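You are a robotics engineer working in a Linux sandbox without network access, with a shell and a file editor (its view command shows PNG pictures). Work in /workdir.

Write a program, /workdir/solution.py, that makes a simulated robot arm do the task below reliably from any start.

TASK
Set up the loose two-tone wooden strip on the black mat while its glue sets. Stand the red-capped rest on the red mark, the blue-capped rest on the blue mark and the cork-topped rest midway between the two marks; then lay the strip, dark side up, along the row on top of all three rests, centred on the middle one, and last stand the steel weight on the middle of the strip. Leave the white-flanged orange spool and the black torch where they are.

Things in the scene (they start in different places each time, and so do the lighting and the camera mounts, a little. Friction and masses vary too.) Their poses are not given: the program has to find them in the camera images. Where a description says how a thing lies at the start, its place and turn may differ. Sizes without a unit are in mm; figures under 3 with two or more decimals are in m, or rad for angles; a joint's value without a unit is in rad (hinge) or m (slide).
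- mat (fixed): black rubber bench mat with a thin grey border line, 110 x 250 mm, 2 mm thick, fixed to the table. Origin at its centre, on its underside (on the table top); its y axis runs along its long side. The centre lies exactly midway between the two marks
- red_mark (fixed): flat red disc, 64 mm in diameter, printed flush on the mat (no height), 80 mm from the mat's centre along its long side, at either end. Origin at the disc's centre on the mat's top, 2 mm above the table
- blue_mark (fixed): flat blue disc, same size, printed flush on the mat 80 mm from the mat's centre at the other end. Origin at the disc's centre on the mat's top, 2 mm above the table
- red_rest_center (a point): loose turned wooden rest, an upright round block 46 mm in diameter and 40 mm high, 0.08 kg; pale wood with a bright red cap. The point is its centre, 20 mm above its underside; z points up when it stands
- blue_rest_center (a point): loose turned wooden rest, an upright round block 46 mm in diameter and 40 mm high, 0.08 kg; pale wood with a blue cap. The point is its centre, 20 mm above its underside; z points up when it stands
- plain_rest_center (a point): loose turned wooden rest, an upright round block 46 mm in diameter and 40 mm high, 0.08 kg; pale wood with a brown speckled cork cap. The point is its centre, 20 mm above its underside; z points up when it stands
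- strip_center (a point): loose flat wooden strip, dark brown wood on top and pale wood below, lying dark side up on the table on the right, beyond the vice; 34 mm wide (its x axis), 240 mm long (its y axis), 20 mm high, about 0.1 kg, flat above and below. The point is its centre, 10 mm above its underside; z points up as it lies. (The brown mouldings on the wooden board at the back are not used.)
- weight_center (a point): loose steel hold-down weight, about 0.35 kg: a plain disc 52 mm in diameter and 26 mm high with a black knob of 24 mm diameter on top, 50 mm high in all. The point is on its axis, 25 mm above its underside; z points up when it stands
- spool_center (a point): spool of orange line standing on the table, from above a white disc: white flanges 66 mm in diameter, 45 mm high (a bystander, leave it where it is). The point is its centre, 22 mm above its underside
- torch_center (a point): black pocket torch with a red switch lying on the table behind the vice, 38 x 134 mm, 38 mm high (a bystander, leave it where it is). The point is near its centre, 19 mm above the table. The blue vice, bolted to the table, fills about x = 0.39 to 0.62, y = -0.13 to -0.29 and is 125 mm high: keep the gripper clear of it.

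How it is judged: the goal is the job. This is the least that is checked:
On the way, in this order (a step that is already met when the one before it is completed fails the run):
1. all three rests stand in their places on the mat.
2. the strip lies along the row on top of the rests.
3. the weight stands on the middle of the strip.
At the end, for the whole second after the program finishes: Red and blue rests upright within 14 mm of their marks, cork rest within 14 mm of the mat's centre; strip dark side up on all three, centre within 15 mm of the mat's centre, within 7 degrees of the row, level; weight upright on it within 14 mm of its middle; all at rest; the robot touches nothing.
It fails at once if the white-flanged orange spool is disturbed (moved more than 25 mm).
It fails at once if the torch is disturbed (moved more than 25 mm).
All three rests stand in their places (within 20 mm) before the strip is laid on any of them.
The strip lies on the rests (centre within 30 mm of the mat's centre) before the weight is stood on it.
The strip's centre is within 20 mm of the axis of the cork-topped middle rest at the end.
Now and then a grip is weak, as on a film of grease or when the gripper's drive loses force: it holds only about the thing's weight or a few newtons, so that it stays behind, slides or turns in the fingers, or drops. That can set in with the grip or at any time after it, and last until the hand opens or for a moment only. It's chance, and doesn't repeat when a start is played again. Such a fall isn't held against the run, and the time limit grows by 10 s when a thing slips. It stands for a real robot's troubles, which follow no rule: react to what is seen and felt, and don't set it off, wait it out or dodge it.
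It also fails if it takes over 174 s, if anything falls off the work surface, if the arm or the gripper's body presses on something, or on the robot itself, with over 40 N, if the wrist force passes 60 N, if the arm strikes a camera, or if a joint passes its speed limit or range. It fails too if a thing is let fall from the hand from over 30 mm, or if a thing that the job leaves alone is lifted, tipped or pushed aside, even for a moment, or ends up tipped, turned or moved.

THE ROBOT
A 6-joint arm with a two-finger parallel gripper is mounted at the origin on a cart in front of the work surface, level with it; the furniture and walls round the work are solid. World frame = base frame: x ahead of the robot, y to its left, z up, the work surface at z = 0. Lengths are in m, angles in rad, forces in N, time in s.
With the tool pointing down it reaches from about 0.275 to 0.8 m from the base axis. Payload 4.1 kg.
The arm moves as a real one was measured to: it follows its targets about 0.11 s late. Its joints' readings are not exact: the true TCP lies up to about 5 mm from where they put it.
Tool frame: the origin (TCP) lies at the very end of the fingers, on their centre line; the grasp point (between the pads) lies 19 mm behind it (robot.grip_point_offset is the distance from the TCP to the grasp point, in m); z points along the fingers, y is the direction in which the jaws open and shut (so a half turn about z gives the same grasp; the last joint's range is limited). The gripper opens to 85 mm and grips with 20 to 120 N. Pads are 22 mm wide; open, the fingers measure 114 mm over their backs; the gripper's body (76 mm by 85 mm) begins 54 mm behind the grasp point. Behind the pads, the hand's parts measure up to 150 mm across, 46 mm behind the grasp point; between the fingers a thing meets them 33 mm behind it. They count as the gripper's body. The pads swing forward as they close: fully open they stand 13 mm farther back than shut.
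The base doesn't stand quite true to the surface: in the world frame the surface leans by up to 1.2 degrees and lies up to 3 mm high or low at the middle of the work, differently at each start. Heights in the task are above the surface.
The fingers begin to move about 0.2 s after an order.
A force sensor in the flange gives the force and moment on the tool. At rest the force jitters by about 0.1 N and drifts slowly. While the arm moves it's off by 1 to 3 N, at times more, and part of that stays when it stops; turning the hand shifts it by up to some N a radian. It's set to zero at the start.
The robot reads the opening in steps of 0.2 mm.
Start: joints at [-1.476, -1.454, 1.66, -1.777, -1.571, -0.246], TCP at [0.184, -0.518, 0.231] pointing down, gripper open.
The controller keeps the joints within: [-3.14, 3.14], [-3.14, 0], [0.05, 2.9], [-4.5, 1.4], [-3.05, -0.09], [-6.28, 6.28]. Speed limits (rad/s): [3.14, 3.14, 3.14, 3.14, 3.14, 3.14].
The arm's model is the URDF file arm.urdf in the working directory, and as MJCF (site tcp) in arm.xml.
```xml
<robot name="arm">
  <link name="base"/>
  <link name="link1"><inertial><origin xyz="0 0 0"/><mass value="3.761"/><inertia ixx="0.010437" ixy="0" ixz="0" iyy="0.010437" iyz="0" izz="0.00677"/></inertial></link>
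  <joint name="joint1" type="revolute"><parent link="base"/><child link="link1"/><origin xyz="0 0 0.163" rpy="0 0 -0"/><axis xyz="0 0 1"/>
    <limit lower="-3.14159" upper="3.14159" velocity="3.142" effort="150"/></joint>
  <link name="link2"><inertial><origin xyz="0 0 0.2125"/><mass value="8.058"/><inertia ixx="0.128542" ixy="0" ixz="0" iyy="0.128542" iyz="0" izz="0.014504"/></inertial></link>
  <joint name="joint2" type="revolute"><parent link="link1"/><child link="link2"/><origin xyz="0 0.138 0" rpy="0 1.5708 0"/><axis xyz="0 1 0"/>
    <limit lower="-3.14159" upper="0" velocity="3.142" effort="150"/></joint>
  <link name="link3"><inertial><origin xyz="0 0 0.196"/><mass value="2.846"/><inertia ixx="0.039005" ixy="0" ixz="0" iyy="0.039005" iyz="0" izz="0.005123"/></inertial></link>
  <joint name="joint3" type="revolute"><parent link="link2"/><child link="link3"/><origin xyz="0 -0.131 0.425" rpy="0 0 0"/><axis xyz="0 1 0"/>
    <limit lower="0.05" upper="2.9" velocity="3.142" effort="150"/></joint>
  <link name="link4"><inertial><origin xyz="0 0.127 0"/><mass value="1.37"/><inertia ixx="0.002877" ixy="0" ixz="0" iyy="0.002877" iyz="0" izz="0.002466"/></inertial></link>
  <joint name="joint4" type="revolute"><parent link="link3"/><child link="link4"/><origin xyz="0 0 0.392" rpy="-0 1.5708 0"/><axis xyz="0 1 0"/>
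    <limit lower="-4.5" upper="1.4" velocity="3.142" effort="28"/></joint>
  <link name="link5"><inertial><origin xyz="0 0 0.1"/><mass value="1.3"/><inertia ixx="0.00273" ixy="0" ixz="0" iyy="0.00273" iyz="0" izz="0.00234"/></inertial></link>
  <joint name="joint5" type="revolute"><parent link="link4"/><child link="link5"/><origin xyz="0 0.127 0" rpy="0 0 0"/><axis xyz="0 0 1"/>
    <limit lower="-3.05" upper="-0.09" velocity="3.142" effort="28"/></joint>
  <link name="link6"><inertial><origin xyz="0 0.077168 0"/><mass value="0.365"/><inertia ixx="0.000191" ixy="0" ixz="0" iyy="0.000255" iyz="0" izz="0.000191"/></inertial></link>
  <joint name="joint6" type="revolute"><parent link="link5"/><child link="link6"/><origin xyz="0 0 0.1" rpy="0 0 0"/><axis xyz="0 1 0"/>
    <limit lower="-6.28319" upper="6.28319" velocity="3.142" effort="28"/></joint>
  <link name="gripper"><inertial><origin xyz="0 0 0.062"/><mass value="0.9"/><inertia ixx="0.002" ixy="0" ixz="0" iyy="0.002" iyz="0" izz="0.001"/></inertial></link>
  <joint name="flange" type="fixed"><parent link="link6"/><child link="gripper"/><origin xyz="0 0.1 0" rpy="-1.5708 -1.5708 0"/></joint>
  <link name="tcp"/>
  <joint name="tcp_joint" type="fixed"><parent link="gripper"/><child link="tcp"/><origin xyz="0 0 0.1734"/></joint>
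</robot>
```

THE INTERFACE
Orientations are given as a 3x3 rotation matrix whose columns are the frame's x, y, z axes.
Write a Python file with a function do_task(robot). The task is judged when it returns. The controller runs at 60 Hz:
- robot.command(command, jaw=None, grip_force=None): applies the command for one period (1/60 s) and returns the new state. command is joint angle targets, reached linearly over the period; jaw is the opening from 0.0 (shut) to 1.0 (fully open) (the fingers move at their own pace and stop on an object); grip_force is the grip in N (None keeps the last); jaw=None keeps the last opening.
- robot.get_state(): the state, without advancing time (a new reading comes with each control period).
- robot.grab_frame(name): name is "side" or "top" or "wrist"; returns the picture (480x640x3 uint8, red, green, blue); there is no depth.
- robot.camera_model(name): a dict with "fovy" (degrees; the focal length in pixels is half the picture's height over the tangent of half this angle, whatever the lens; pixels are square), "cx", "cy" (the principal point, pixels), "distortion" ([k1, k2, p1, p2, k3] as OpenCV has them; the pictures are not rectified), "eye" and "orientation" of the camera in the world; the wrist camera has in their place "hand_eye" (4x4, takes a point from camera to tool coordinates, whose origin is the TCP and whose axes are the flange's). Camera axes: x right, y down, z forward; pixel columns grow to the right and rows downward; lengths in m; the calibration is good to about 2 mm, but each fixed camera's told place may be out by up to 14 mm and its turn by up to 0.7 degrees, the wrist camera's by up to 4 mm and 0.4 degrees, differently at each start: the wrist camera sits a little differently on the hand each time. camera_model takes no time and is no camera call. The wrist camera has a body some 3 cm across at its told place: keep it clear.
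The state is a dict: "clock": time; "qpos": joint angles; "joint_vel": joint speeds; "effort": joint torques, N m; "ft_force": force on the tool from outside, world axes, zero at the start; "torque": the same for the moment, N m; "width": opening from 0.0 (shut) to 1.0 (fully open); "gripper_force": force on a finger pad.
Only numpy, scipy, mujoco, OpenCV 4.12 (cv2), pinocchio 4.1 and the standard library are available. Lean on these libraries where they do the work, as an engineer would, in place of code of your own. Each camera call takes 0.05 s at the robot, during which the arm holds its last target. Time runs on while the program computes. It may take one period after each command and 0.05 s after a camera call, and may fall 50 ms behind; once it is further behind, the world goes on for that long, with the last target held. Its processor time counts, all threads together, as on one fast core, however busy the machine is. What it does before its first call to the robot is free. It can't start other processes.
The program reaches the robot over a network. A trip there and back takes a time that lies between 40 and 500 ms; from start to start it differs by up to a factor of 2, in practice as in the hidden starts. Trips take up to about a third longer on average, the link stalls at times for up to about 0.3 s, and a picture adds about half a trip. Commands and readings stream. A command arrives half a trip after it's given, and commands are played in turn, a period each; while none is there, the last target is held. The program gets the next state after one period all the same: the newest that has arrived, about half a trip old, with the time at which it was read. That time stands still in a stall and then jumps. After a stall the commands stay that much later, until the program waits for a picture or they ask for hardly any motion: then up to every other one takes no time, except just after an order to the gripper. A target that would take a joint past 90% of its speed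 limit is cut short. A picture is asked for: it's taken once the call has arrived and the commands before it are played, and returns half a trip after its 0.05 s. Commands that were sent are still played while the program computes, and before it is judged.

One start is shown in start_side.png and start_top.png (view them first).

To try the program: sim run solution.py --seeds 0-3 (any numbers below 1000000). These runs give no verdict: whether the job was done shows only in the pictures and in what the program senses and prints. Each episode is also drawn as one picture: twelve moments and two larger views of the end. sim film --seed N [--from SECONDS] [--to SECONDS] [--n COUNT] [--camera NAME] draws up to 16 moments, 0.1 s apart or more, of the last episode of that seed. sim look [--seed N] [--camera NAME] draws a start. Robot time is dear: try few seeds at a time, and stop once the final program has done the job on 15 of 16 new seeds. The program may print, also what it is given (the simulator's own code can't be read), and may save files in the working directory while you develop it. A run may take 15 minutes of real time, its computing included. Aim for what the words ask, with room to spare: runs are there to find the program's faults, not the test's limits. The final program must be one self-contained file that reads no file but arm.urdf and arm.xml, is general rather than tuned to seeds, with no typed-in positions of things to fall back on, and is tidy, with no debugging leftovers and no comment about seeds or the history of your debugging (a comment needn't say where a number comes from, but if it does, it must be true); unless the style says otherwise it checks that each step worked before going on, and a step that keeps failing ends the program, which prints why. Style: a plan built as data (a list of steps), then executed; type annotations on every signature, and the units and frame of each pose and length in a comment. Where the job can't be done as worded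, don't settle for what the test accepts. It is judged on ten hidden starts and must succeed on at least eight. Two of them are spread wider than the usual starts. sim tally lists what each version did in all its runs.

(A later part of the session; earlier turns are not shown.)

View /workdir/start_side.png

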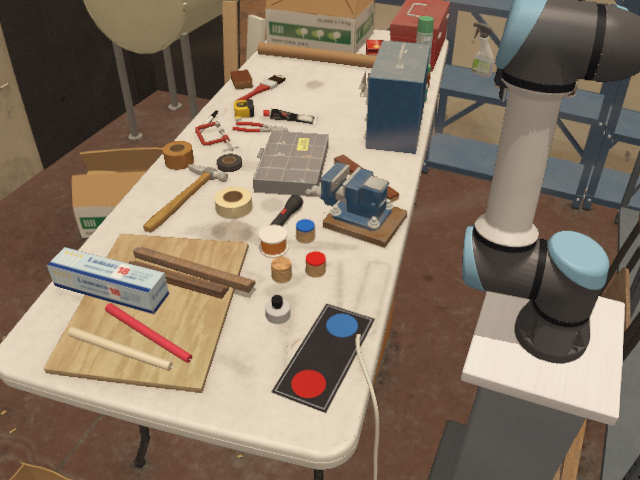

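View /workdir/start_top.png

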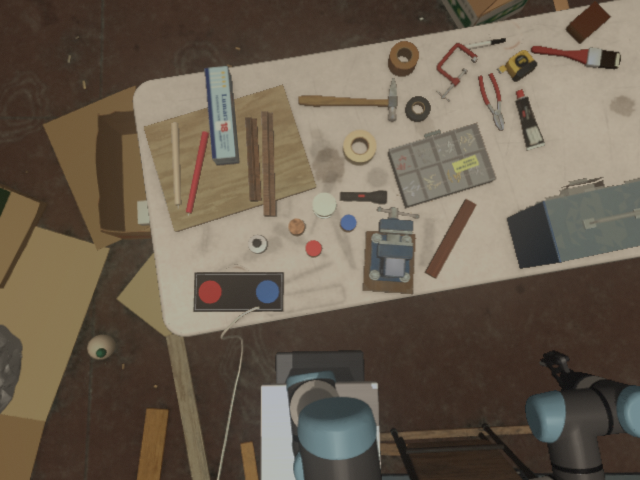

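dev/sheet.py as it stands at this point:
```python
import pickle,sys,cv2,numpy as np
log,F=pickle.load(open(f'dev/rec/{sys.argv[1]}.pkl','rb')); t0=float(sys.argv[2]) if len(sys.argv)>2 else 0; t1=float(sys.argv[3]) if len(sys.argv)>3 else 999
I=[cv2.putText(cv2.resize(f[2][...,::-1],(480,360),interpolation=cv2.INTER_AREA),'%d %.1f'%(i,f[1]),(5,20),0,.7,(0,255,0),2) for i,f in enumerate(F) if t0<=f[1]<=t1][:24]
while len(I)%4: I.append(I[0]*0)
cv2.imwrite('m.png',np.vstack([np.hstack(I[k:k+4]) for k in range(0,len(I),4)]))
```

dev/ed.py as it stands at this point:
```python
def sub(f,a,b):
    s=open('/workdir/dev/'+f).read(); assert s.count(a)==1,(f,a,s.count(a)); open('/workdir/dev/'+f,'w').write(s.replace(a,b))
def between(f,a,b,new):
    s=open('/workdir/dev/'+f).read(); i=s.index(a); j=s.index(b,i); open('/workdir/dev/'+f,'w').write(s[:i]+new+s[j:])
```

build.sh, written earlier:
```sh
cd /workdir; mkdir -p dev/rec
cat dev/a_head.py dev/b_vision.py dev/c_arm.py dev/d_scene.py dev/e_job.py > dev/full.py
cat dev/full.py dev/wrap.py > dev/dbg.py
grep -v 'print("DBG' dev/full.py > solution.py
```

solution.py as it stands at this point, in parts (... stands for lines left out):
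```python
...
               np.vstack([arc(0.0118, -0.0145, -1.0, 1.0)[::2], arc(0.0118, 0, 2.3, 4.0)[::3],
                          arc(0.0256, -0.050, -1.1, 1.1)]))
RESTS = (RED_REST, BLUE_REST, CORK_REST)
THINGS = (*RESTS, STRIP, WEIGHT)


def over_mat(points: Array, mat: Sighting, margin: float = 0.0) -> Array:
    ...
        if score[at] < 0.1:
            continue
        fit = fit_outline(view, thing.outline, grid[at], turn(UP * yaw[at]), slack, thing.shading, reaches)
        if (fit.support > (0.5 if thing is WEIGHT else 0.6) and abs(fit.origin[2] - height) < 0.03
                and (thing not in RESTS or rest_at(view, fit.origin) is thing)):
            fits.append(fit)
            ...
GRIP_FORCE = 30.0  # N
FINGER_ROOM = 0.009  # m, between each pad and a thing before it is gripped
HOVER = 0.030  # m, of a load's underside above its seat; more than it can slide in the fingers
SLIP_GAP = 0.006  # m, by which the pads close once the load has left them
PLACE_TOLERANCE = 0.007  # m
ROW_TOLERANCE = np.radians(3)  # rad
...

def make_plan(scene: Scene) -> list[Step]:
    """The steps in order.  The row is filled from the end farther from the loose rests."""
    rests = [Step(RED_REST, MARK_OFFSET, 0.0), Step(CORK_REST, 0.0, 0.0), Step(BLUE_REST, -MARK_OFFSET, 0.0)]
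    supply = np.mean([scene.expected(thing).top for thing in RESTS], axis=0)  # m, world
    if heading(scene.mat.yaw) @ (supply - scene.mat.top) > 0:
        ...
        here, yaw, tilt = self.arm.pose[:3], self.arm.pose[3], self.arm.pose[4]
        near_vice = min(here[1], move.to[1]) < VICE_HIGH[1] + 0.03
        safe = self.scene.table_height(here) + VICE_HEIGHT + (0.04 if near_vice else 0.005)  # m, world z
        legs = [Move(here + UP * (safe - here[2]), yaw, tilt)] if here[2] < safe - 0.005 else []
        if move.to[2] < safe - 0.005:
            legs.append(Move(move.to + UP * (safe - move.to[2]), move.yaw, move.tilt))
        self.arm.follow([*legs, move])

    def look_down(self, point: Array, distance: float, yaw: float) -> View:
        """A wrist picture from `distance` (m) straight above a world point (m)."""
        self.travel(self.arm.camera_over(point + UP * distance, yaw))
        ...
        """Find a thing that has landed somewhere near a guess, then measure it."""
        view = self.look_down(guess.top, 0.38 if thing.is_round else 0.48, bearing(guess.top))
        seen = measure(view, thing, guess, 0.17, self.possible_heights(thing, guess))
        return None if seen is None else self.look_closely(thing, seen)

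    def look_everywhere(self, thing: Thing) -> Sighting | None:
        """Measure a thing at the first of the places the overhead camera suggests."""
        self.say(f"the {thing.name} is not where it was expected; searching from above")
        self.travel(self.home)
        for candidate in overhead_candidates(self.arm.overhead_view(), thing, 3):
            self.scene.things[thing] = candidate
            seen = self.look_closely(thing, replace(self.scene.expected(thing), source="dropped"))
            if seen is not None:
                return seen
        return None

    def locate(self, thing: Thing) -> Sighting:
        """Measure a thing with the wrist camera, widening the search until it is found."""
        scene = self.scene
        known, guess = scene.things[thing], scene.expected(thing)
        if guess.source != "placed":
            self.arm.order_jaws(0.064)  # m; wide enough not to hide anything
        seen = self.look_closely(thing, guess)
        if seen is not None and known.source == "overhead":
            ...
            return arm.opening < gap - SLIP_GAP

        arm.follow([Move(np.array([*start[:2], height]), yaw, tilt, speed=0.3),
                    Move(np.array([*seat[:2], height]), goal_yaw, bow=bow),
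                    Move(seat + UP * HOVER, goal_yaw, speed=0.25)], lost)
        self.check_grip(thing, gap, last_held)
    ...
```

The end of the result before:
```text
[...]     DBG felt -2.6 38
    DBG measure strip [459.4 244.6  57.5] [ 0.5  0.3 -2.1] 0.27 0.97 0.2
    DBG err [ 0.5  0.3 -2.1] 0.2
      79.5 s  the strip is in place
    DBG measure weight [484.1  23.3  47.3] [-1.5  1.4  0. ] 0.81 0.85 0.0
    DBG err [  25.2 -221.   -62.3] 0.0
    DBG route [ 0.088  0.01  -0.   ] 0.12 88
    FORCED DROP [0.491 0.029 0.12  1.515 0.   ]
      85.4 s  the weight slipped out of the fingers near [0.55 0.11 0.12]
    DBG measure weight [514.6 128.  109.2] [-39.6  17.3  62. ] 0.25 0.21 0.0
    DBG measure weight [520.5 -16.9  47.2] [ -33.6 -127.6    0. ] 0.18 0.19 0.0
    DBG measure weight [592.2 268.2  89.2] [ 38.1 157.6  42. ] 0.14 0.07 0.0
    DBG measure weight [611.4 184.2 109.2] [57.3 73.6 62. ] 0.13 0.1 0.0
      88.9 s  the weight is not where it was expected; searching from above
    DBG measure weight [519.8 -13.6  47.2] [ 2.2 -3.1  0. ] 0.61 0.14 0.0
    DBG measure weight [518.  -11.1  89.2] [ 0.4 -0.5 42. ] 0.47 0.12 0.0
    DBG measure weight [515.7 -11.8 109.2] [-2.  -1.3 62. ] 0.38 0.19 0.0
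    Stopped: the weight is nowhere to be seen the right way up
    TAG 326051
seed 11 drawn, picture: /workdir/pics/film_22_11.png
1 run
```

```bash
cd /workdir; python dev/sheet.py 311130 9 100; cp m.png m2.png; python dev/sheet.py 326051 80 100; python -c "
import cv2,numpy as np; cv2.imwrite('m.png',np.vstack([cv2.imread('m2.png'),cv2.imread('m.png')]))"
```

View /workdir/m.png

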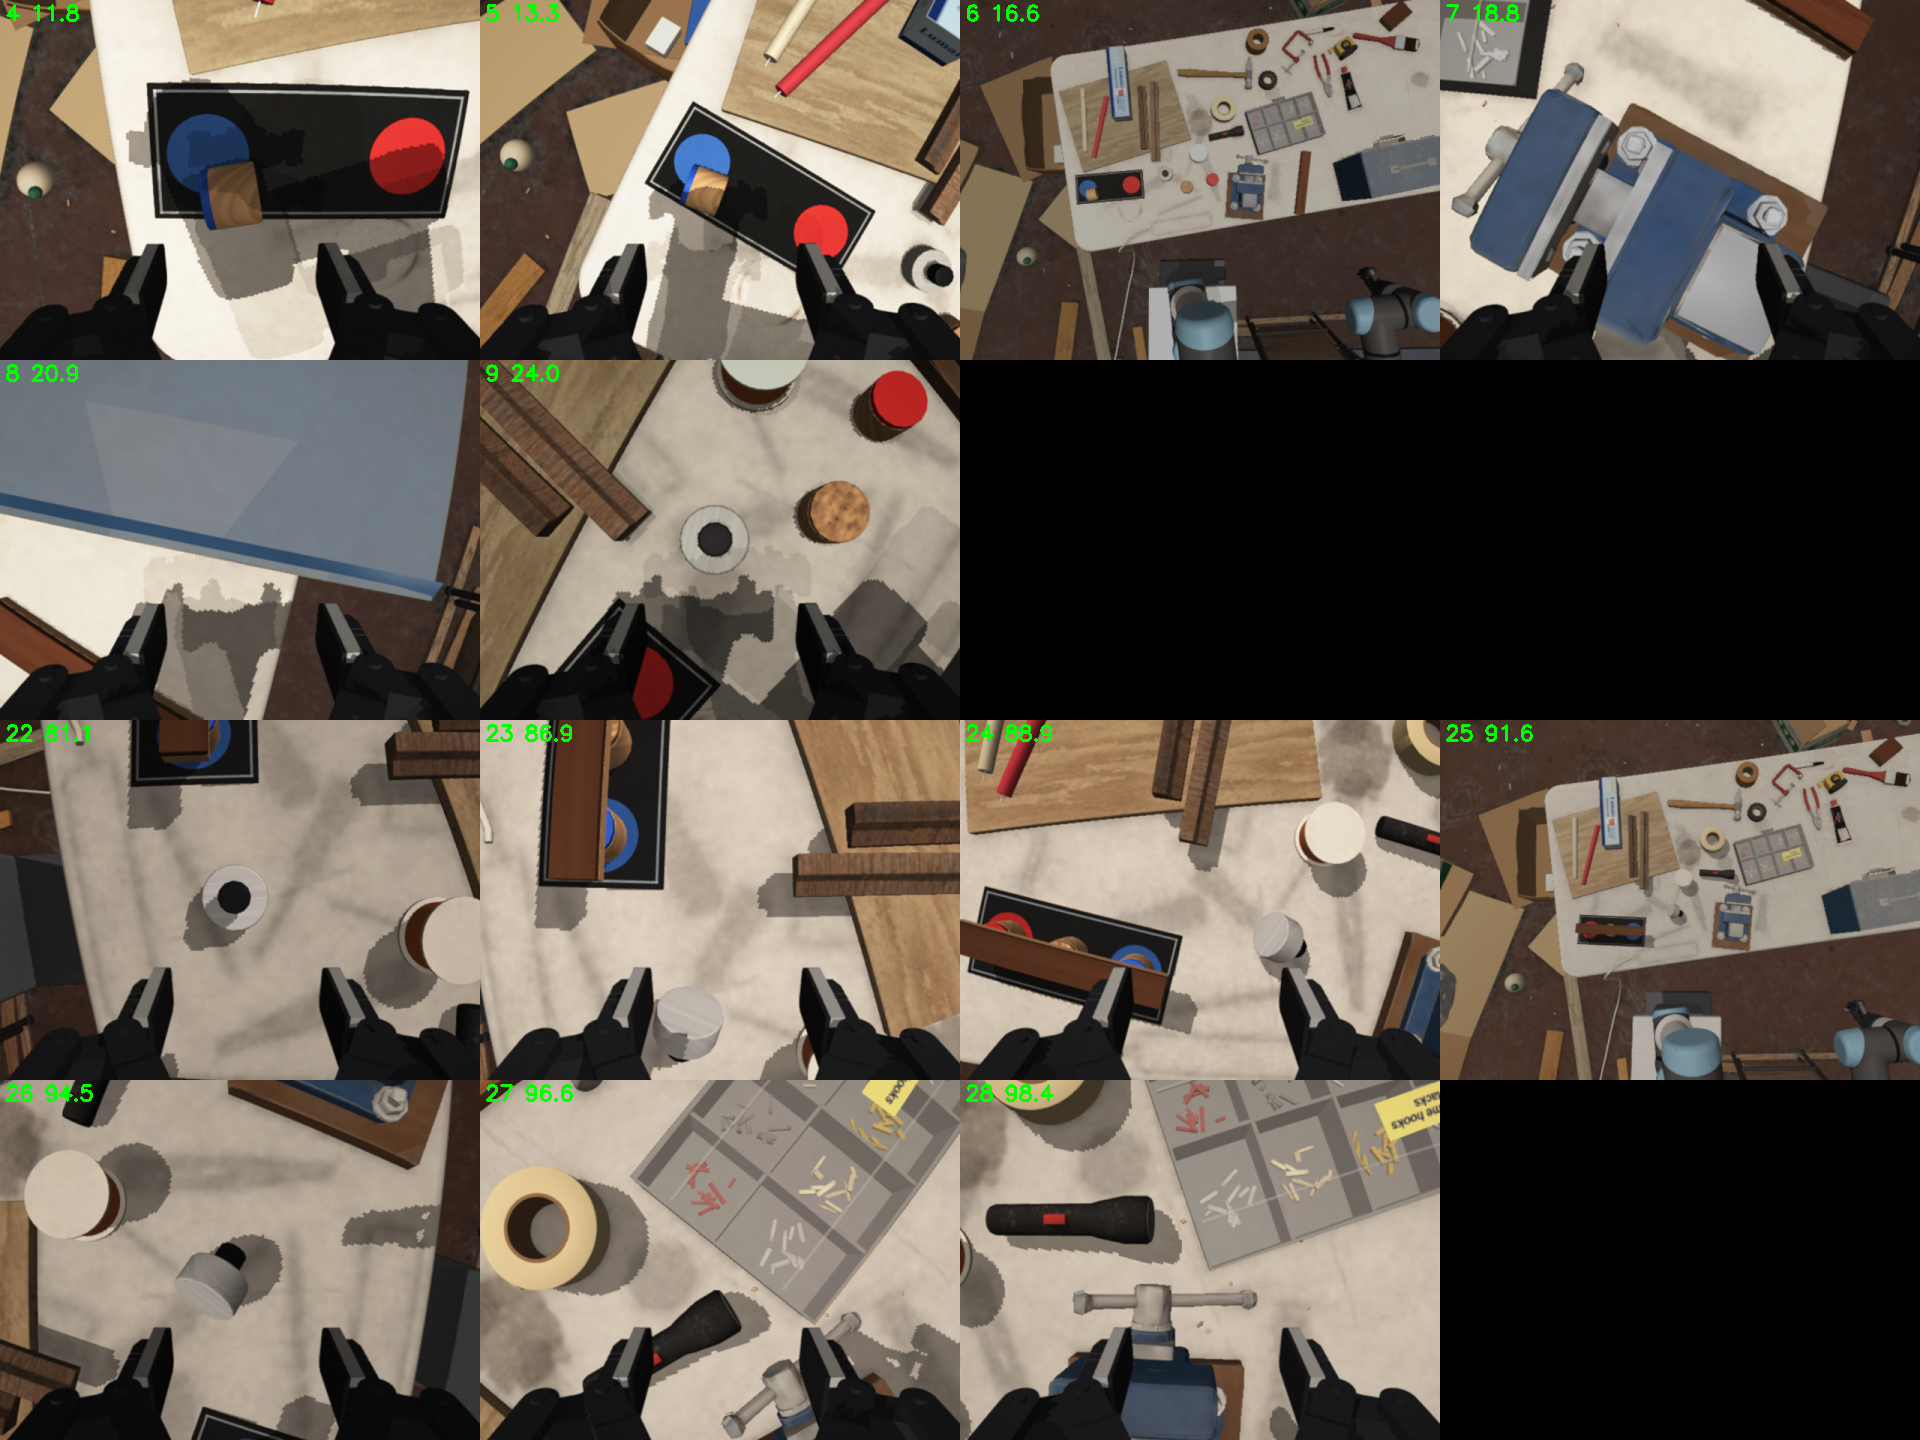

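```bash
cd /workdir/dev; python - <<'E'
from ed import *
sub('e_job.py','goal_yaw, bow=bow),','goal_yaw, speed=CARRY_SPEED, bow=bow),')
sub('e_job.py','SLIP_GAP = ','CARRY_SPEED = 0.3  # m/s; slow enough that a load that falls is not bowled over by its own speed\nSLIP_GAP = ')
sub('d_scene.py','(0.5 if thing is WEIGHT else 0.6)','(0.45 if thing is WEIGHT else 0.6)')
between('e_job.py','        for candidate in overhead_candidates','    def locate','''        for candidate in overhead_candidates(self.arm.overhead_view(), thing, 3):
            self.scene.things[thing] = candidate
            if thing is STRIP or candidate.top[1] > VICE_LOW[1]:  # only the strip is ever beyond the vice
                seen = self.look_widely(thing, replace(self.scene.expected(thing), source="dropped"))
                if seen is not None:
                    return seen
        return None

''')
between('e_job.py','        return None if seen is None else self.look_closely','    def look_everywhere','''        if seen is None and thing in MARKS and over_mat(guess.top, self.scene.mat, 0.05):
            mark = self.scene.mat.top + MARKS[thing] * heading(self.scene.mat.yaw)  # where its cap would not show
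            seen = replace(guess, top=mark + UP * thing.height, source="dropped")
        return None if seen is None else self.look_closely(thing, seen)

''')
sub('d_scene.py','THINGS = (*RESTS, STRIP, WEIGHT)','THINGS = (*RESTS, STRIP, WEIGHT)\nMARKS = {RED_REST: MARK_OFFSET, BLUE_REST: -MARK_OFFSET}  # m, along the mat\'s x axis')
sub('e_job.py','[Step(RED_REST, MARK_OFFSET, 0.0), Step(CORK_REST, 0.0, 0.0), Step(BLUE_REST, -MARK_OFFSET, 0.0)]','[Step(RED_REST, MARKS[RED_REST], 0.0), Step(CORK_REST, 0.0, 0.0), Step(BLUE_REST, MARKS[BLUE_REST], 0.0)]')
between('e_job.py','        legs = [Move(here + UP','    def look_down','''        middle = (here + move.to) / 2
        cramped = max(0.40 - np.hypot(middle[0], middle[1]), 0.0)  # m; long legs swing wide of the base
        bow = heading(bearing(middle)) * cramped * (np.linalg.norm(move.to - here) > 0.3)
        legs = [replace(move, to=move.to + UP * max(safe - move.to[2], 0.0), bow=bow)]
        if here[2] < safe - 0.005:
            legs.insert(0, Move(here + UP * (safe - here[2]), yaw, tilt))
        if move.to[2] < safe:
            legs.append(move)
        self.arm.follow(legs)

''')
sub('e_job.py','''        self.arm.order_jaws(0.064)''','''        self.arm.order_jaws(0.064)''')
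E
cd ..; sh dev/build.sh; python -m pyflakes solution.py 2>/dev/null; awk 'length>120{print FILENAME":"NR": "length}' solution.py; wc -l solution.py; sed -n '/^# -* the things/,$p' solution.py
```

```text
1145 solution.py
# ---------------------------------------------------------------- the things and the scene

MAT_SIZE = np.array([0.250, 0.110])  # m, along and across the row
MAT_THICKNESS = 0.002  # m
MARK_RADIUS = 0.032  # m
MARK_OFFSET = 0.080  # m, from the mat's centre along the row
SPOOL_RADIUS, SPOOL_HEIGHT = 0.033, 0.045  # m
TORCH_LENGTH, TORCH_WIDTH = 0.134, 0.038  # m
VICE_LOW, VICE_HIGH, VICE_HEIGHT = (0.39, -0.29), (0.62, -0.13), 0.125  # m, world; given with the task
SEARCH_LOW, SEARCH_HIGH = (0.26, -0.58), (0.80, 0.58)  # m, world; the table within the arm's reach
CLUTTER_HEIGHT = 0.045  # m, assumed for whatever else lies among the things
CELL = 0.0025  # m, of the overhead map


@dataclass
class Sighting:
    """Where a thing is."""
    top: Array  # m, world; the middle of its top face
    yaw: float = 0.0  # rad, world; its long axis
    pitch: float = 0.0  # rad; the rise of that axis
    source: Literal["overhead", "wrist", "placed", "dropped"] = "overhead"

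    @property
    def axes(self) -> Array:
        """The thing's axes in the world."""
        return turn(UP * self.yaw) @ turn([0, -self.pitch, 0])


@dataclass(frozen=True, eq=False)
class Thing:
    """What is known of a loose thing beforehand.  Outlines are in its own frame."""
    name: str
    height: float  # m
    length: float  # m, of its footprint
    width: float  # m, of its footprint
    grip_width: float  # m, between the pads
    grip_depth: float  # m, of the TCP below its top
    hue: Callable[[Array], Array]
    shading: float  # how much brightness counts beside hue in its edges
    outline: Array  # as seen from above
    slant_outline: Array  # as seen at a slant from its +x side, as when it is in the fingers

    @property
    def is_round(self) -> bool:
        """Whether it can be gripped from any side."""
        return self.length == self.width

    def score(self, colour: Array, cell: float) -> tuple[Array, Array]:
        """How well each cell (m) of a level colour map fits its top's centre, and its yaw (rad) there."""
        values = self.hue(colour)
        if not self.is_round:
            return bar_score(values, self.length, self.width, cell)
        shape_score = disc_score if self.grip_width == self.width else spot_score
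        return shape_score(values, self.grip_width / 2, cell), np.zeros(values.shape)

    def footprint(self, place: Sighting) -> Array:
        """World points (m) on the edge of its top."""
        edge = arc(self.width / 2) if self.is_round else self.outline
        return place.top + edge[:, :3] @ place.axes.T

    def level_gap(self, place: Sighting, points: Array) -> Array:
        """Level distance (m) of world points (m) from its footprint; negative inside."""
        local = np.abs((points - place.top) @ turn(UP * place.yaw))
        beyond = np.maximum(local[..., 0] - (self.length - self.width) / 2, 0)
        return np.hypot(beyond, local[..., 1]) - self.width / 2


def rest(name: str, hue: Callable[[Array], Array]) -> Thing:
    """A rest with a cap of this hue."""
    cap = 0.0222  # m, radius; triangulated in wrist pictures, where it is a little less than the body's
    return Thing(name, 0.040, 0.046, 0.046, 0.046, 0.027, hue, 0.1, arc(cap),
                 np.vstack([arc(cap), arc(cap, -0.006, -1.0, 1.0)[::3], arc(0.0224, -0.040, -1.0, 1.0)[::2]]))


RED_REST, BLUE_REST, CORK_REST = rest("red rest", redness), rest("blue rest", blueness), rest("cork rest", tanness)
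STRIP = Thing("strip", 0.020, 0.240, 0.034, 0.034, 0.014, brownness, 0.25,
              np.vstack([edge for side in (-1, 1) for edge in (
                  line((-0.115, side * 0.017, 0), (0.115, side * 0.017, 0), 30),
                  line((side * 0.120, -0.013, 0), (side * 0.120, 0.013, 0), 10))]),
              np.vstack([line((-0.03, side * 0.017, 0), (0.07, side * 0.017, 0), 30) for side in (-1, 1)]))
WEIGHT = Thing("weight", 0.050, 0.052, 0.052, 0.024, 0.020, darkness, 1.0,
               np.vstack([arc(0.0118), arc(0.0256, -0.024)[::2]]),
               np.vstack([arc(0.0118, -0.0145, -1.0, 1.0)[::2], arc(0.0118, 0, 2.3, 4.0)[::3],
                          arc(0.0256, -0.050, -1.1, 1.1)]))
RESTS = (RED_REST, BLUE_REST, CORK_REST)
THINGS = (*RESTS, STRIP, WEIGHT)
MARKS = {RED_REST: MARK_OFFSET, BLUE_REST: -MARK_OFFSET}  # m, along the mat's x axis


def over_mat(points: Array, mat: Sighting, margin: float = 0.0) -> Array:
    """Whether world points (m) are over the mat, or within `margin` (m) of it."""
    return np.all(np.abs((points - mat.top) @ turn(UP * mat.yaw))[..., :2] < MAT_SIZE / 2 + margin, axis=-1)


def overhead_candidates(view: View, thing: Thing, count: int) -> list[Sighting]:
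    """The likeliest places of a thing in an overhead picture, best first."""
    cell = CELL if thing.is_round else 2 * CELL
    grid = plane_grid(SEARCH_LOW, SEARCH_HIGH, thing.height, cell)
    score, yaw = thing.score(view.at_points(grid), cell)
    score[np.hypot(grid[..., 0], grid[..., 1]) > 0.8] = -1
    return [Sighting(grid[at], float(yaw[at])) for at in peaks(score, round(thing.length / 2 / cell) + 6, count)]


def rest_at(view: View, top: Array) -> Thing:
    """The rest whose cap's hue is most like the one seen round `top` (m, world)."""
    colour = view.at_points(top + arc(0.014)[None, :, :3])
    return max(RESTS, key=lambda thing: np.median(thing.hue(colour)))


def measure(view: View, thing: Thing, guess: Sighting, radius: float, heights: Sequence[float]) -> Sighting | None:
    """Find a thing within `radius` (m) of a guess in a picture from above, its top near one of `heights` (m, world)."""
    cell = 0.0015 if thing.is_round else 0.004
    half = radius + thing.length / 2 + 0.015
    height_slack = 0.0 if thing is WEIGHT else 0.01  # m; the knob is too small to tell its distance
    may_lean = thing is STRIP and guess.source != "overhead"
    slack = [0.005, 0.005, height_slack, 0, 0.1 * may_lean, 0.05 * (thing is STRIP)]
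    reaches = (8, 4, 2.5) if thing.is_round else (14, 8, 4, 2.5)
    fits = []
    for height in heights:
        grid = plane_grid(guess.top - half, guess.top + half, height, cell)
        score, yaw = thing.score(view.at_points(grid), cell)
        score[np.linalg.norm((grid - guess.top)[..., :2], axis=-1) > radius] = -1
        at = peaks(score, 1, 1)[0]
        if score[at] < 0.1:
            continue
        fit = fit_outline(view, thing.outline, grid[at], turn(UP * yaw[at]), slack, thing.shading, reaches)
        if (fit.support > (0.45 if thing is WEIGHT else 0.6) and abs(fit.origin[2] - height) < 0.03
                and (thing not in RESTS or rest_at(view, fit.origin) is thing)):
            fits.append(fit)
            if fit.support > 0.85:
                break
    best = max(fits, key=lambda fit: fit.support, default=None)
    return None if best is None else Sighting(best.origin, best.yaw, best.pitch, "wrist")


def measure_on_mat(view: View, thing: Thing, top: Array, covered: bool) -> Sighting | None:
    """Find a rest with its top near `top` (m, world) in a picture from a slant; if covered, by its near side."""
    outline = thing.slant_outline[thing.slant_outline[:, 0] > 0.01] if covered else thing.slant_outline
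    axes = turn(UP * bearing(view.eye - top))
    rough = scan_outline(view, outline, plane_grid(top - 0.03, top + 0.03, top[2], 0.001).reshape(-1, 3), axes, 0.5)
    fit = fit_outline(view, outline, rough, axes, [0.002, 0.002, 0.002 * (not covered), 0, 0, 0], 0.5, (3, 2.5))
    found = fit.support > 0.5 and (covered or rest_at(view, fit.origin) is thing)
    return Sighting(fit.origin, source="wrist") if found else None


def edge_height(views: Sequence[View], edge: Array, place: Sighting) -> float | None:
    """How far (m) above `place` a long edge of the strip really is, from two views across it."""
    offsets, slopes = [], []
    for view in views:
        fit = fit_outline(view, edge, place.top, place.axes, [0, 0.005, 0, 0, 0, 0.01], STRIP.shading)
        if fit.support < 0.5:
            return None
        offsets.append((fit.origin - place.top) @ place.axes[:, 1])
        _, aside, above = (view.eye - fit.origin) @ place.axes
        slopes.append((aside - edge[0, 1]) / above)
    return float((offsets[1] - offsets[0]) / (slopes[0] - slopes[1]))


def find_mat(view: View, grid: Array, cell: float) -> Sighting | None:
    """The mat, from its two marks on a level grid of cells (m, world); its x axis points at the red one."""
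    colour = view.at_points(grid)
    red, blue = (disc_score(hue(colour), MARK_RADIUS, cell) for hue in (redness, blueness))
    pairs = [(red[r] + blue[b], r, b) for r in peaks(red, 12, 3) for b in peaks(blue, 12, 3)
             if abs(np.linalg.norm(grid[r] - grid[b]) - 2 * MARK_OFFSET) < 0.015]
    if not pairs:
        return None
    _, r, b = max(pairs)
    return Sighting((grid[r] + grid[b]) / 2, bearing(grid[r] - grid[b]))


def find_spool(view: View) -> Array:
    """World points (m) round the top of the spool in an overhead picture."""
    grid = plane_grid(SEARCH_LOW, SEARCH_HIGH, SPOOL_HEIGHT, CELL)
    at = peaks(white_disc_score(view.at_points(grid), SPOOL_RADIUS, CELL), 1, 1)[0]
    return grid[at] + arc(SPOOL_RADIUS)[:, :3]


def find_torch(view: View, mat: Sighting) -> Array:
    """World points (m) covering the top of the torch in an overhead picture."""
    grid = plane_grid(SEARCH_LOW, SEARCH_HIGH, TORCH_WIDTH / 2, 2 * CELL)
    colour = view.at_points(grid)
    blackness = 1 - np.minimum(colour[..., 1], 1) - 2 * np.abs(colour[..., 0] - colour[..., 2])
    score, yaw = bar_score(cv2.medianBlur(blackness, 5), TORCH_LENGTH, 0.026, 2 * CELL)
    score[over_mat(grid, mat, 0.015)] = -1
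    at = peaks(score, 1, 1)[0]
    half = np.array([TORCH_LENGTH, TORCH_WIDTH]) / 2
    body = plane_grid(-half, half + 0.001, TORCH_WIDTH / 2, TORCH_WIDTH / 4).reshape(-1, 3)
    return grid[at] + body @ turn(UP * yaw[at]).T


class Scene:
    """What is known of the table: its plane, the mat, the things and what else is in the way."""

    def __init__(self, view: View) -> None:
        mat = find_mat(view, plane_grid(SEARCH_LOW, SEARCH_HIGH, MAT_THICKNESS, CELL), CELL)
        if mat is None:
            raise GiveUp("the overhead camera does not show the mat's marks")
        self.mat = mat
        self.things = {thing: overhead_candidates(view, thing, 1)[0] for thing in THINGS}
        self.table_points: list[Array] = []  # m, world
        self.corrections: list[tuple[Array, Array]] = []  # overhead place and its error (m, world)
        self.bystanders = np.vstack([find_spool(view), find_torch(view, self.mat)])  # m, world, not yet corrected
        self.clutter, self.off_table = self.map_clutter(view)  # likewise

    def map_clutter(self, view: View) -> tuple[Array, Array]:
        """Points (m, world) on the edges of other objects, and points beyond the table's edge."""
        cell = 2 * CELL
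        grid = plane_grid(SEARCH_LOW, SEARCH_HIGH, CLUTTER_HEIGHT / 2, cell)
        colour = view.at_points(grid)
        brightest = colour.max(axis=-1)
        coloured = brightest - colour.min(axis=-1) > np.maximum(0.2 * brightest + 0.02, 0.08)
        on_mat = np.abs((grid - self.mat.top) @ turn(UP * self.mat.yaw))[..., :2]
        dark = (brightest < 0.4) & ~over_mat(grid, self.mat, 0.012)
        taken = (coloured | dark) & (np.linalg.norm(on_mat - [MARK_OFFSET, 0], axis=-1) > MARK_RADIUS + 0.007)
        for thing, seen in self.things.items():
            taken &= thing.level_gap(seen, grid) > 0.014
        taken = cv2.morphologyEx(taken.astype(np.uint8), cv2.MORPH_OPEN, np.ones((2, 2)))
        floor = cv2.morphologyEx(taken & (brightest < 0.55), cv2.MORPH_OPEN,
                                 cv2.getStructuringElement(cv2.MORPH_ELLIPSE, (11, 11)))
        solid = taken & (1 - cv2.dilate(floor, np.ones((5, 5))))
        edge = solid - cv2.erode(solid, np.ones((3, 3)))
        return grid[edge > 0] * [1, 1, 2], grid[floor > 0]

    def corrected(self, points: Array) -> Array:
        """Overhead points (m, world) shifted by that camera's error where it was measured nearby."""
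        if not self.corrections:
            return points
        places, errors = (np.array(column) for column in zip(*self.corrections))
        weights = 1 / (np.linalg.norm(points[..., None, :2] - places[:, :2], axis=-1) + 0.02) ** 3
        return points + (weights @ errors) / weights.sum(axis=-1, keepdims=True) * [1, 1, 0]

    def table_height(self, point: Array) -> float:
        """World z (m) of the table under a point: a plane through what was measured, level if unsure."""
        offsets = np.array(self.table_points).reshape(-1, 3) - [point[0], point[1], 0]
        rows = np.vstack([np.column_stack([offsets[:, :2], np.ones(len(offsets))]), np.diag([0.05, 0.05, 0.02])])
        return float(np.linalg.lstsq(rows, np.concatenate([offsets[:, 2], np.zeros(3)]), rcond=None)[0][2])

    def expected(self, thing: Thing) -> Sighting:
        """The best guess of where a thing is now."""
        seen = self.things[thing]
        if seen.source != "overhead":
            return seen
        top = self.corrected(seen.top)
        return Sighting(np.array([top[0], top[1], self.table_height(top) + thing.height]), seen.yaw)

    def obstacles(self, but: Thing) -> Array:
        """World points (m) on the upper edges of everything but one thing."""
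        vice = plane_grid(VICE_LOW, np.add(VICE_HIGH, 0.001), VICE_HEIGHT, 0.01).reshape(-1, 3)
        fixed = np.vstack([self.corrected(self.clutter), self.corrected(self.bystanders), vice])
        others = [(thing, self.expected(thing)) for thing in THINGS if thing is not but]
        return np.vstack([fixed + UP * self.table_height(self.expected(but).top),
                          *(thing.footprint(seen) for thing, seen in others)])


def hand_clearance(obstacles: Array, tcp: Array, yaw: float, opening: float) -> float:
    """Least level gap (m) from the obstacles to the hand pointing down at `tcp` (m, world)."""
    near = obstacles[(np.linalg.norm((obstacles - tcp)[:, :2], axis=1) < 0.15) & (obstacles[:, 2] > tcp[2] - 0.004)]
    x, y, rise = ((near - tcp) @ turn(UP * yaw)).T
    half_x = np.interp(rise, [0.03, 0.06, 0.073], [0.014, 0.020, 0.040])
    half_y = np.interp(rise, [0.025, 0.065], [opening / 2 + 0.015, 0.075])
    out_x, out_y = np.abs(x) - half_x, np.abs(y) - half_y
    hand = np.hypot(np.maximum(out_x, 0), np.maximum(out_y, 0)) + np.minimum(np.maximum(out_x, out_y), 0)
    camera = np.linalg.norm([x - 0.084, y, np.maximum(0.143 - rise, 0)], axis=0) - 0.02
    return float(np.minimum(hand, camera).min(initial=1.0))


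def choose_yaw(obstacles: Array, tcp: Array, opening: float, axis: float | None, preferred: float) -> float:
    """The tool's yaw (rad) with room for the hand at `tcp` (m, world), along `axis` (rad) if one is given."""
    outward = bearing(tcp)
    options = (outward + np.radians(np.arange(-96, 97, 6)) if axis is None
               else nearest_half_turn(axis, outward) + np.array([-np.pi, 0, np.pi]))
< truncated lines 273-396 >
...                  thing.grip_width + 2 * FINGER_ROOM, None if thing.is_round else place.yaw, self.arm.pose[3])

    def possible_heights(self, thing: Thing, guess: Sighting) -> list[float]:
        """World heights (m) at which a thing's top may be, the likeliest first."""
        if guess.source == "overhead" or thing in RESTS:
            return [guess.top[2]]
        perches = (0.0, 0.021, 0.042, 0.08, VICE_HEIGHT) if thing is STRIP else (0.0, 0.042, 0.062)  # m above the table
        return [guess.top[2], *(z for z in self.scene.table_height(guess.top) + thing.height + np.array(perches)
                                if abs(z - guess.top[2]) > 0.01)]

    def look_closely(self, thing: Thing, guess: Sighting) -> Sighting | None:
        """Measure a thing that is within a few centimetres of a guess."""
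        yaw = self.grasp_yaw(thing, guess)
        if thing in RESTS and over_mat(guess.top, self.scene.mat) and guess.source != "overhead":
            # From straight above, a cap would merge with its mark or be hidden by the strip.
            strip = self.scene.expected(STRIP)
            covered = bool(STRIP.level_gap(strip, guess.top) < thing.width / 2)
            if covered:
                yaw = nearest_half_turn(strip.yaw + np.pi / 2, bearing(guess.top))
            self.travel(Move(guess.top + UP * 0.095, yaw))
            standing = self.scene.table_height(guess.top) + MAT_THICKNESS + thing.height  # m, world
            return measure_on_mat(self.arm.wrist_view(), thing, np.array([*guess.top[:2], standing]), covered)
        for _ in range(2):
            view = self.look_down(guess.top, 0.26 if thing.is_round else 0.33, yaw)
            seen = measure(view, thing, guess, 0.05, self.possible_heights(thing, guess))
            if seen is None or (np.linalg.norm(seen.top - guess.top) < 0.025
                                and abs(np.sin(seen.yaw - guess.yaw)) * (thing.length - thing.width) < 0.04):
                break
            guess, yaw = seen, self.grasp_yaw(thing, seen)
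        return seen

    def look_widely(self, thing: Thing, guess: Sighting) -> Sighting | None:
        """Find a thing that has landed somewhere near a guess, then measure it."""
        view = self.look_down(guess.top, 0.38 if thing.is_round else 0.48, bearing(guess.top))
        seen = measure(view, thing, guess, 0.17, self.possible_heights(thing, guess))
        if seen is None and thing in MARKS and over_mat(guess.top, self.scene.mat, 0.05):
            mark = self.scene.mat.top + MARKS[thing] * heading(self.scene.mat.yaw)  # where its cap would not show
            seen = replace(guess, top=mark + UP * thing.height, source="dropped")
        return None if seen is None else self.look_closely(thing, seen)

    def look_everywhere(self, thing: Thing) -> Sighting | None:
        """Measure a thing at the first of the places the overhead camera suggests."""
        self.say(f"the {thing.name} is not where it was expected; searching from above")
        self.travel(self.home)
        for candidate in overhead_candidates(self.arm.overhead_view(), thing, 3):
            self.scene.things[thing] = candidate
            if thing is STRIP or candidate.top[1] > VICE_LOW[1]:  # only the strip is ever beyond the vice
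                seen = self.look_widely(thing, replace(self.scene.expected(thing), source="dropped"))
                if seen is not None:
                    return seen
        return None

    def locate(self, thing: Thing) -> Sighting:
        """Measure a thing with the wrist camera, widening the search until it is found."""
        scene = self.scene
        known, guess = scene.things[thing], scene.expected(thing)
        if guess.source != "placed":
            self.arm.order_jaws(0.064)  # m; wide enough not to hide anything
        seen = self.look_closely(thing, guess)
        if seen is not None and known.source == "overhead":
            scene.corrections.append((known.top, seen.top - known.top))
            if thing in RESTS:
                scene.table_points.append(seen.top - UP * thing.height)
        seen = seen or self.look_widely(thing, guess) or self.look_everywhere(thing)
        if seen is None:
            raise GiveUp(f"the {thing.name} is nowhere to be seen the right way up")
        scene.things[thing] = seen
        return seen

    def triangulate_strip(self, seen: Sighting) -> Sighting:
        """Refine the strip's height, which is critical as it is so low, with a second view from the side."""
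        yaw, above = self.grasp_yaw(STRIP, seen), seen.top + UP * 0.33
        across = seen.axes[:, 1]
        side = np.sign(across[:2] @ (np.add(VICE_LOW, VICE_HIGH) / 2 - seen.top[:2]))  # towards the open middle
        views = [self.look_down(above + side * shift * across, 0.0, yaw) for shift in (0.0, 0.10)]
        far_edge = line((-0.09, -side * STRIP.width / 2, 0), (0.09, -side * STRIP.width / 2, 0), 50)
        rise = edge_height(views, far_edge, seen)
        if rise is None or abs(rise) > 0.02:
            raise StepFailed("the strip's height cannot be measured")
        fit = fit_outline(views[0], STRIP.outline, seen.top + rise * seen.axes[:, 2], seen.axes,
                          [0.005, 0.005, 0, 0, 0, 0.02], STRIP.shading)
        return replace(seen, top=fit.origin, yaw=fit.yaw)

    def held_pose(self, thing: Thing) -> Fit | None:
        """The pose in the world of the thing in the fingers, where it may have slid or turned."""
        view = self.arm.wrist_view()
        level = turn(UP * self.arm.pose[3])
        pivot = self.arm.pose[:3] + UP * thing.grip_depth / 2  # m, world; where the pads hold it
        shifts = np.array([level @ (0, aside, -slide) for aside in (-0.001, 0, 0.001)
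                           for slide in np.arange(-0.005, thing.grip_depth, 0.0005)])
        slack = [0.002 * thing.is_round, 0.002, 0.003, 0, 0.05, 0.02 * (not thing.is_round)]
        fits = []
        for pitch in np.radians([0, 6, -6, 12, -12, 20, -20]):
            axes = level @ turn([0, pitch, 0])
            tops = pivot + axes[:, 2] * thing.grip_depth / 2 + shifts
            rough = scan_outline(view, thing.slant_outline, tops, axes, 0.5)
            fits.append(fit_outline(view, thing.slant_outline, rough, axes, slack, 0.5, (6, 4, 2.5)))
            if fits[-1].support > 0.72:
                return fits[-1]
        return fits[0] if fits[0].support > 0.6 else None

    # ---- handling

    def pick(self, thing: Thing, seen: Sighting) -> float:
        """Grip a measured thing square to its top; returns the gap (m) between the pads."""
        arm = self.arm
        yaw = self.grasp_yaw(thing, seen)
        tilt = seen.pitch * np.cos(yaw - seen.yaw)
        normal = seen.axes[:, 2]
        tcp = seen.top - normal * thing.grip_depth  # m, world
        arm.order_jaws(thing.grip_width + 2 * FINGER_ROOM)
        arm.follow([Move(seen.top + normal * max(0.05, arm.pose[2] - seen.top[2] - 0.02), yaw, tilt)])
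        blocked, near = arm.pressed(8), Move(seen.top + normal * 0.008, yaw, tilt, speed=0.25)
        if thing in self.first_places:  # it has been handled before, so what lies round it is less sure
            stopped = arm.follow([near], blocked) or arm.creep(tcp, 0.0018, blocked)
        else:
            stopped = arm.follow([near, Move(tcp, yaw, tilt, speed=0.04)], blocked)
        self.first_places.setdefault(thing, seen)
        if stopped:
            arm.follow([Move(seen.top + normal * 0.03, yaw, tilt)])
            raise StepFailed(f"the fingers met something on the way down to the {thing.name}")
        gap = arm.work_jaws(0.0, GRIP_FORCE)
        if abs(gap - thing.grip_width) > 0.005:
            self.let_go(thing)
            raise StepFailed(f"the fingers closed to {gap * 1000:.0f} mm on the {thing.name}")
        return gap

    def let_go(self, thing: Thing) -> None:
        """Open the fingers clear of a thing."""
        self.arm.work_jaws(min(max(thing.grip_width, self.arm.opening) + 2 * FINGER_ROOM, FULL_OPENING))

    def check_grip(self, thing: Thing, gap: float, last_held: State) -> None:
        """Fail the attempt if the pads have closed past `gap` (m), noting where the thing was last held."""
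        if self.arm.opening < gap - SLIP_GAP:
            where, axes = self.arm.forward(last_held["qpos"])
            top = np.array([where[0], where[1], self.scene.table_height(where) + thing.height])
            self.scene.things[thing] = Sighting(top, bearing(axes[:, 0]), source="dropped")
            raise StepFailed(f"the {thing.name} slipped out of the fingers near {np.round(where, 2)}")

    def carry(self, thing: Thing, goal: Sighting, gap: float) -> None:
        """Bring the gripped thing to hover above its goal, watching that it stays in the fingers."""
        arm = self.arm
        start, yaw, tilt = arm.pose[:3], arm.pose[3], arm.pose[4]
        seat = goal.top - UP * thing.grip_depth  # m, world; the TCP when the thing is down
        goal_yaw = self.grasp_yaw(thing, goal)
        bow, underside = choose_route(self.scene, thing, start, seat)
        height = max(underside + thing.height - thing.grip_depth, start[2] + HOVER, seat[2] + HOVER)
        last_held = arm.state

        def lost() -> bool:
            nonlocal last_held
            if arm.opening > gap - 0.002:
                last_held = arm.state
            return arm.opening < gap - SLIP_GAP

        arm.follow([Move(np.array([*start[:2], height]), yaw, tilt, speed=0.3),
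                    Move(np.array([*seat[:2], height]), goal_yaw, speed=CARRY_SPEED, bow=bow),
                    Move(seat + UP * HOVER, goal_yaw, speed=0.25)], lost)
        self.check_grip(thing, gap, last_held)

    def set_down(self, thing: Thing, goal: Sighting, gap: float) -> None:
        """Lower the hovering thing, allowing for how it sits in the fingers, until its seat is felt."""
        arm = self.arm
        hover, yaw = arm.pose[:3], arm.pose[3]
        held = self.held_pose(thing)
        self.check_grip(thing, gap, arm.state)
        seat = goal.top - UP * thing.grip_depth  # m, world; the TCP when the thing is down
        lowest = seat[2] - 0.005  # m, world
        if held is None:
            self.say(f"the {thing.name} cannot be made out in the fingers; feeling for its seat all the way")
        else:
            tilt = -held.pitch if abs(held.pitch) > np.radians(3) else 0.0
            in_tool = (held.origin - hover) @ tool_axes(yaw, 0.0)  # m, tool frame
            seat = goal.top - tool_axes(yaw, tilt) @ in_tool
            arm.follow([Move(np.array([*seat[:2], hover[2]]), yaw, tilt, speed=0.05)])
        touched = arm.pressed(5)

        def down() -> bool:
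            return touched() or arm.opening < gap - SLIP_GAP

        if held is None or not arm.creep(np.array([*seat[:2], min(seat[2] + 0.001, hover[2])]), 0.0018, down):
            arm.creep(np.array([*seat[:2], lowest]), 0.001, down)
        self.check_grip(thing, gap, arm.state)
        self.let_go(thing)
        self.scene.things[thing] = replace(goal, source="placed")

    def transfer(self, thing: Thing, goal: Sighting) -> None:
        """Move a thing that has just been located to a goal."""
        seen = self.scene.things[thing]
        if thing is STRIP:
            seen = self.triangulate_strip(seen)
        gap = self.pick(thing, seen)
        self.carry(thing, goal, gap)
        self.set_down(thing, goal, gap)

    # ---- executing the plan

    def goal(self, step: Step) -> Sighting:
        """Where a step's thing is to end up."""
        mat = self.scene.mat
        centre = mat.top + step.along * heading(mat.yaw)
        lean = self.scene.table_height(centre) - self.scene.table_height(mat.top)
        return Sighting(centre + UP * (lean + step.level + step.thing.height), mat.yaw)

    def in_place(self, step: Step, seen: Sighting) -> bool:
        """Whether a measured thing meets its step."""
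        goal = self.goal(step)
        error = seen.top - goal.top
        askew = 0.0 if step.thing.is_round else abs(nearest_half_turn(seen.yaw, goal.yaw) - goal.yaw)
        return bool(np.hypot(error[0], error[1]) < PLACE_TOLERANCE and abs(error[2]) < 0.01 and askew < ROW_TOLERANCE)

    def in_the_way(self, step: Step, later: Sequence[Step]) -> Thing | None:
        """The topmost thing of a later step that has come to lie over this step's thing or its goal."""
        places = self.scene.things
        points = np.vstack([places[step.thing].top, step.thing.footprint(places[step.thing]),
                            step.thing.footprint(self.goal(step))])
        for index, other in enumerate(later):
            moved = other.thing in self.first_places
            if moved and other.thing.level_gap(places[other.thing], points).min() < -0.002:
                return self.in_the_way(other, later[index + 1:]) or other.thing
        return None

    def fell_on_row(self) -> bool:
        """Find whatever was dropped, and tell whether it fell or landed near what is already in place."""
        near = False
        for thing, released in list(self.scene.things.items()):
            if released.source == "dropped":
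                edges = np.vstack([thing.footprint(released), thing.footprint(self.locate(thing))])
                near |= bool(over_mat(edges, self.scene.mat, 0.01).any())
        return near

    def execute(self, plan: Sequence[Step]) -> None:
        """Work on each step until it is seen to be done; after a fall on the row, check them all again."""
        attempts = dict.fromkeys(plan, 0)
        index = 0
        while index < len(plan):
            step, thing = plan[index], plan[index].thing
            blocker = self.in_the_way(step, plan[index + 1:])
            seen = self.locate(thing) if blocker is None else self.look_closely(thing, self.scene.expected(thing))
            if seen is not None and self.in_place(step, seen):
                self.say(f"the {thing.name} is in place")
                index += 1
                continue
            if attempts[step] == ATTEMPTS:
                raise GiveUp(f"the {thing.name} is not in place after {ATTEMPTS} attempts")
            attempts[step] += 1
            try:
                if blocker is None:
                    self.transfer(thing, self.goal(step))
                else:
                    self.say(f"putting the {blocker.name} back to get at the {thing.name}")
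                    self.locate(blocker)
                    self.transfer(blocker, self.first_places[blocker])
            except StepFailed as failure:
                self.say(str(failure))
                if self.fell_on_row():
                    index = 0


def do_task(robot: Any) -> None:
    """Survey the table, build the plan and execute it."""
    try:
        job = Job(robot)
        job.measure_mat()
        job.execute(make_plan(job.scene))
        job.say("done")
    except (GiveUp, StepFailed) as reason:
        print(f"Stopped: {reason}")
```

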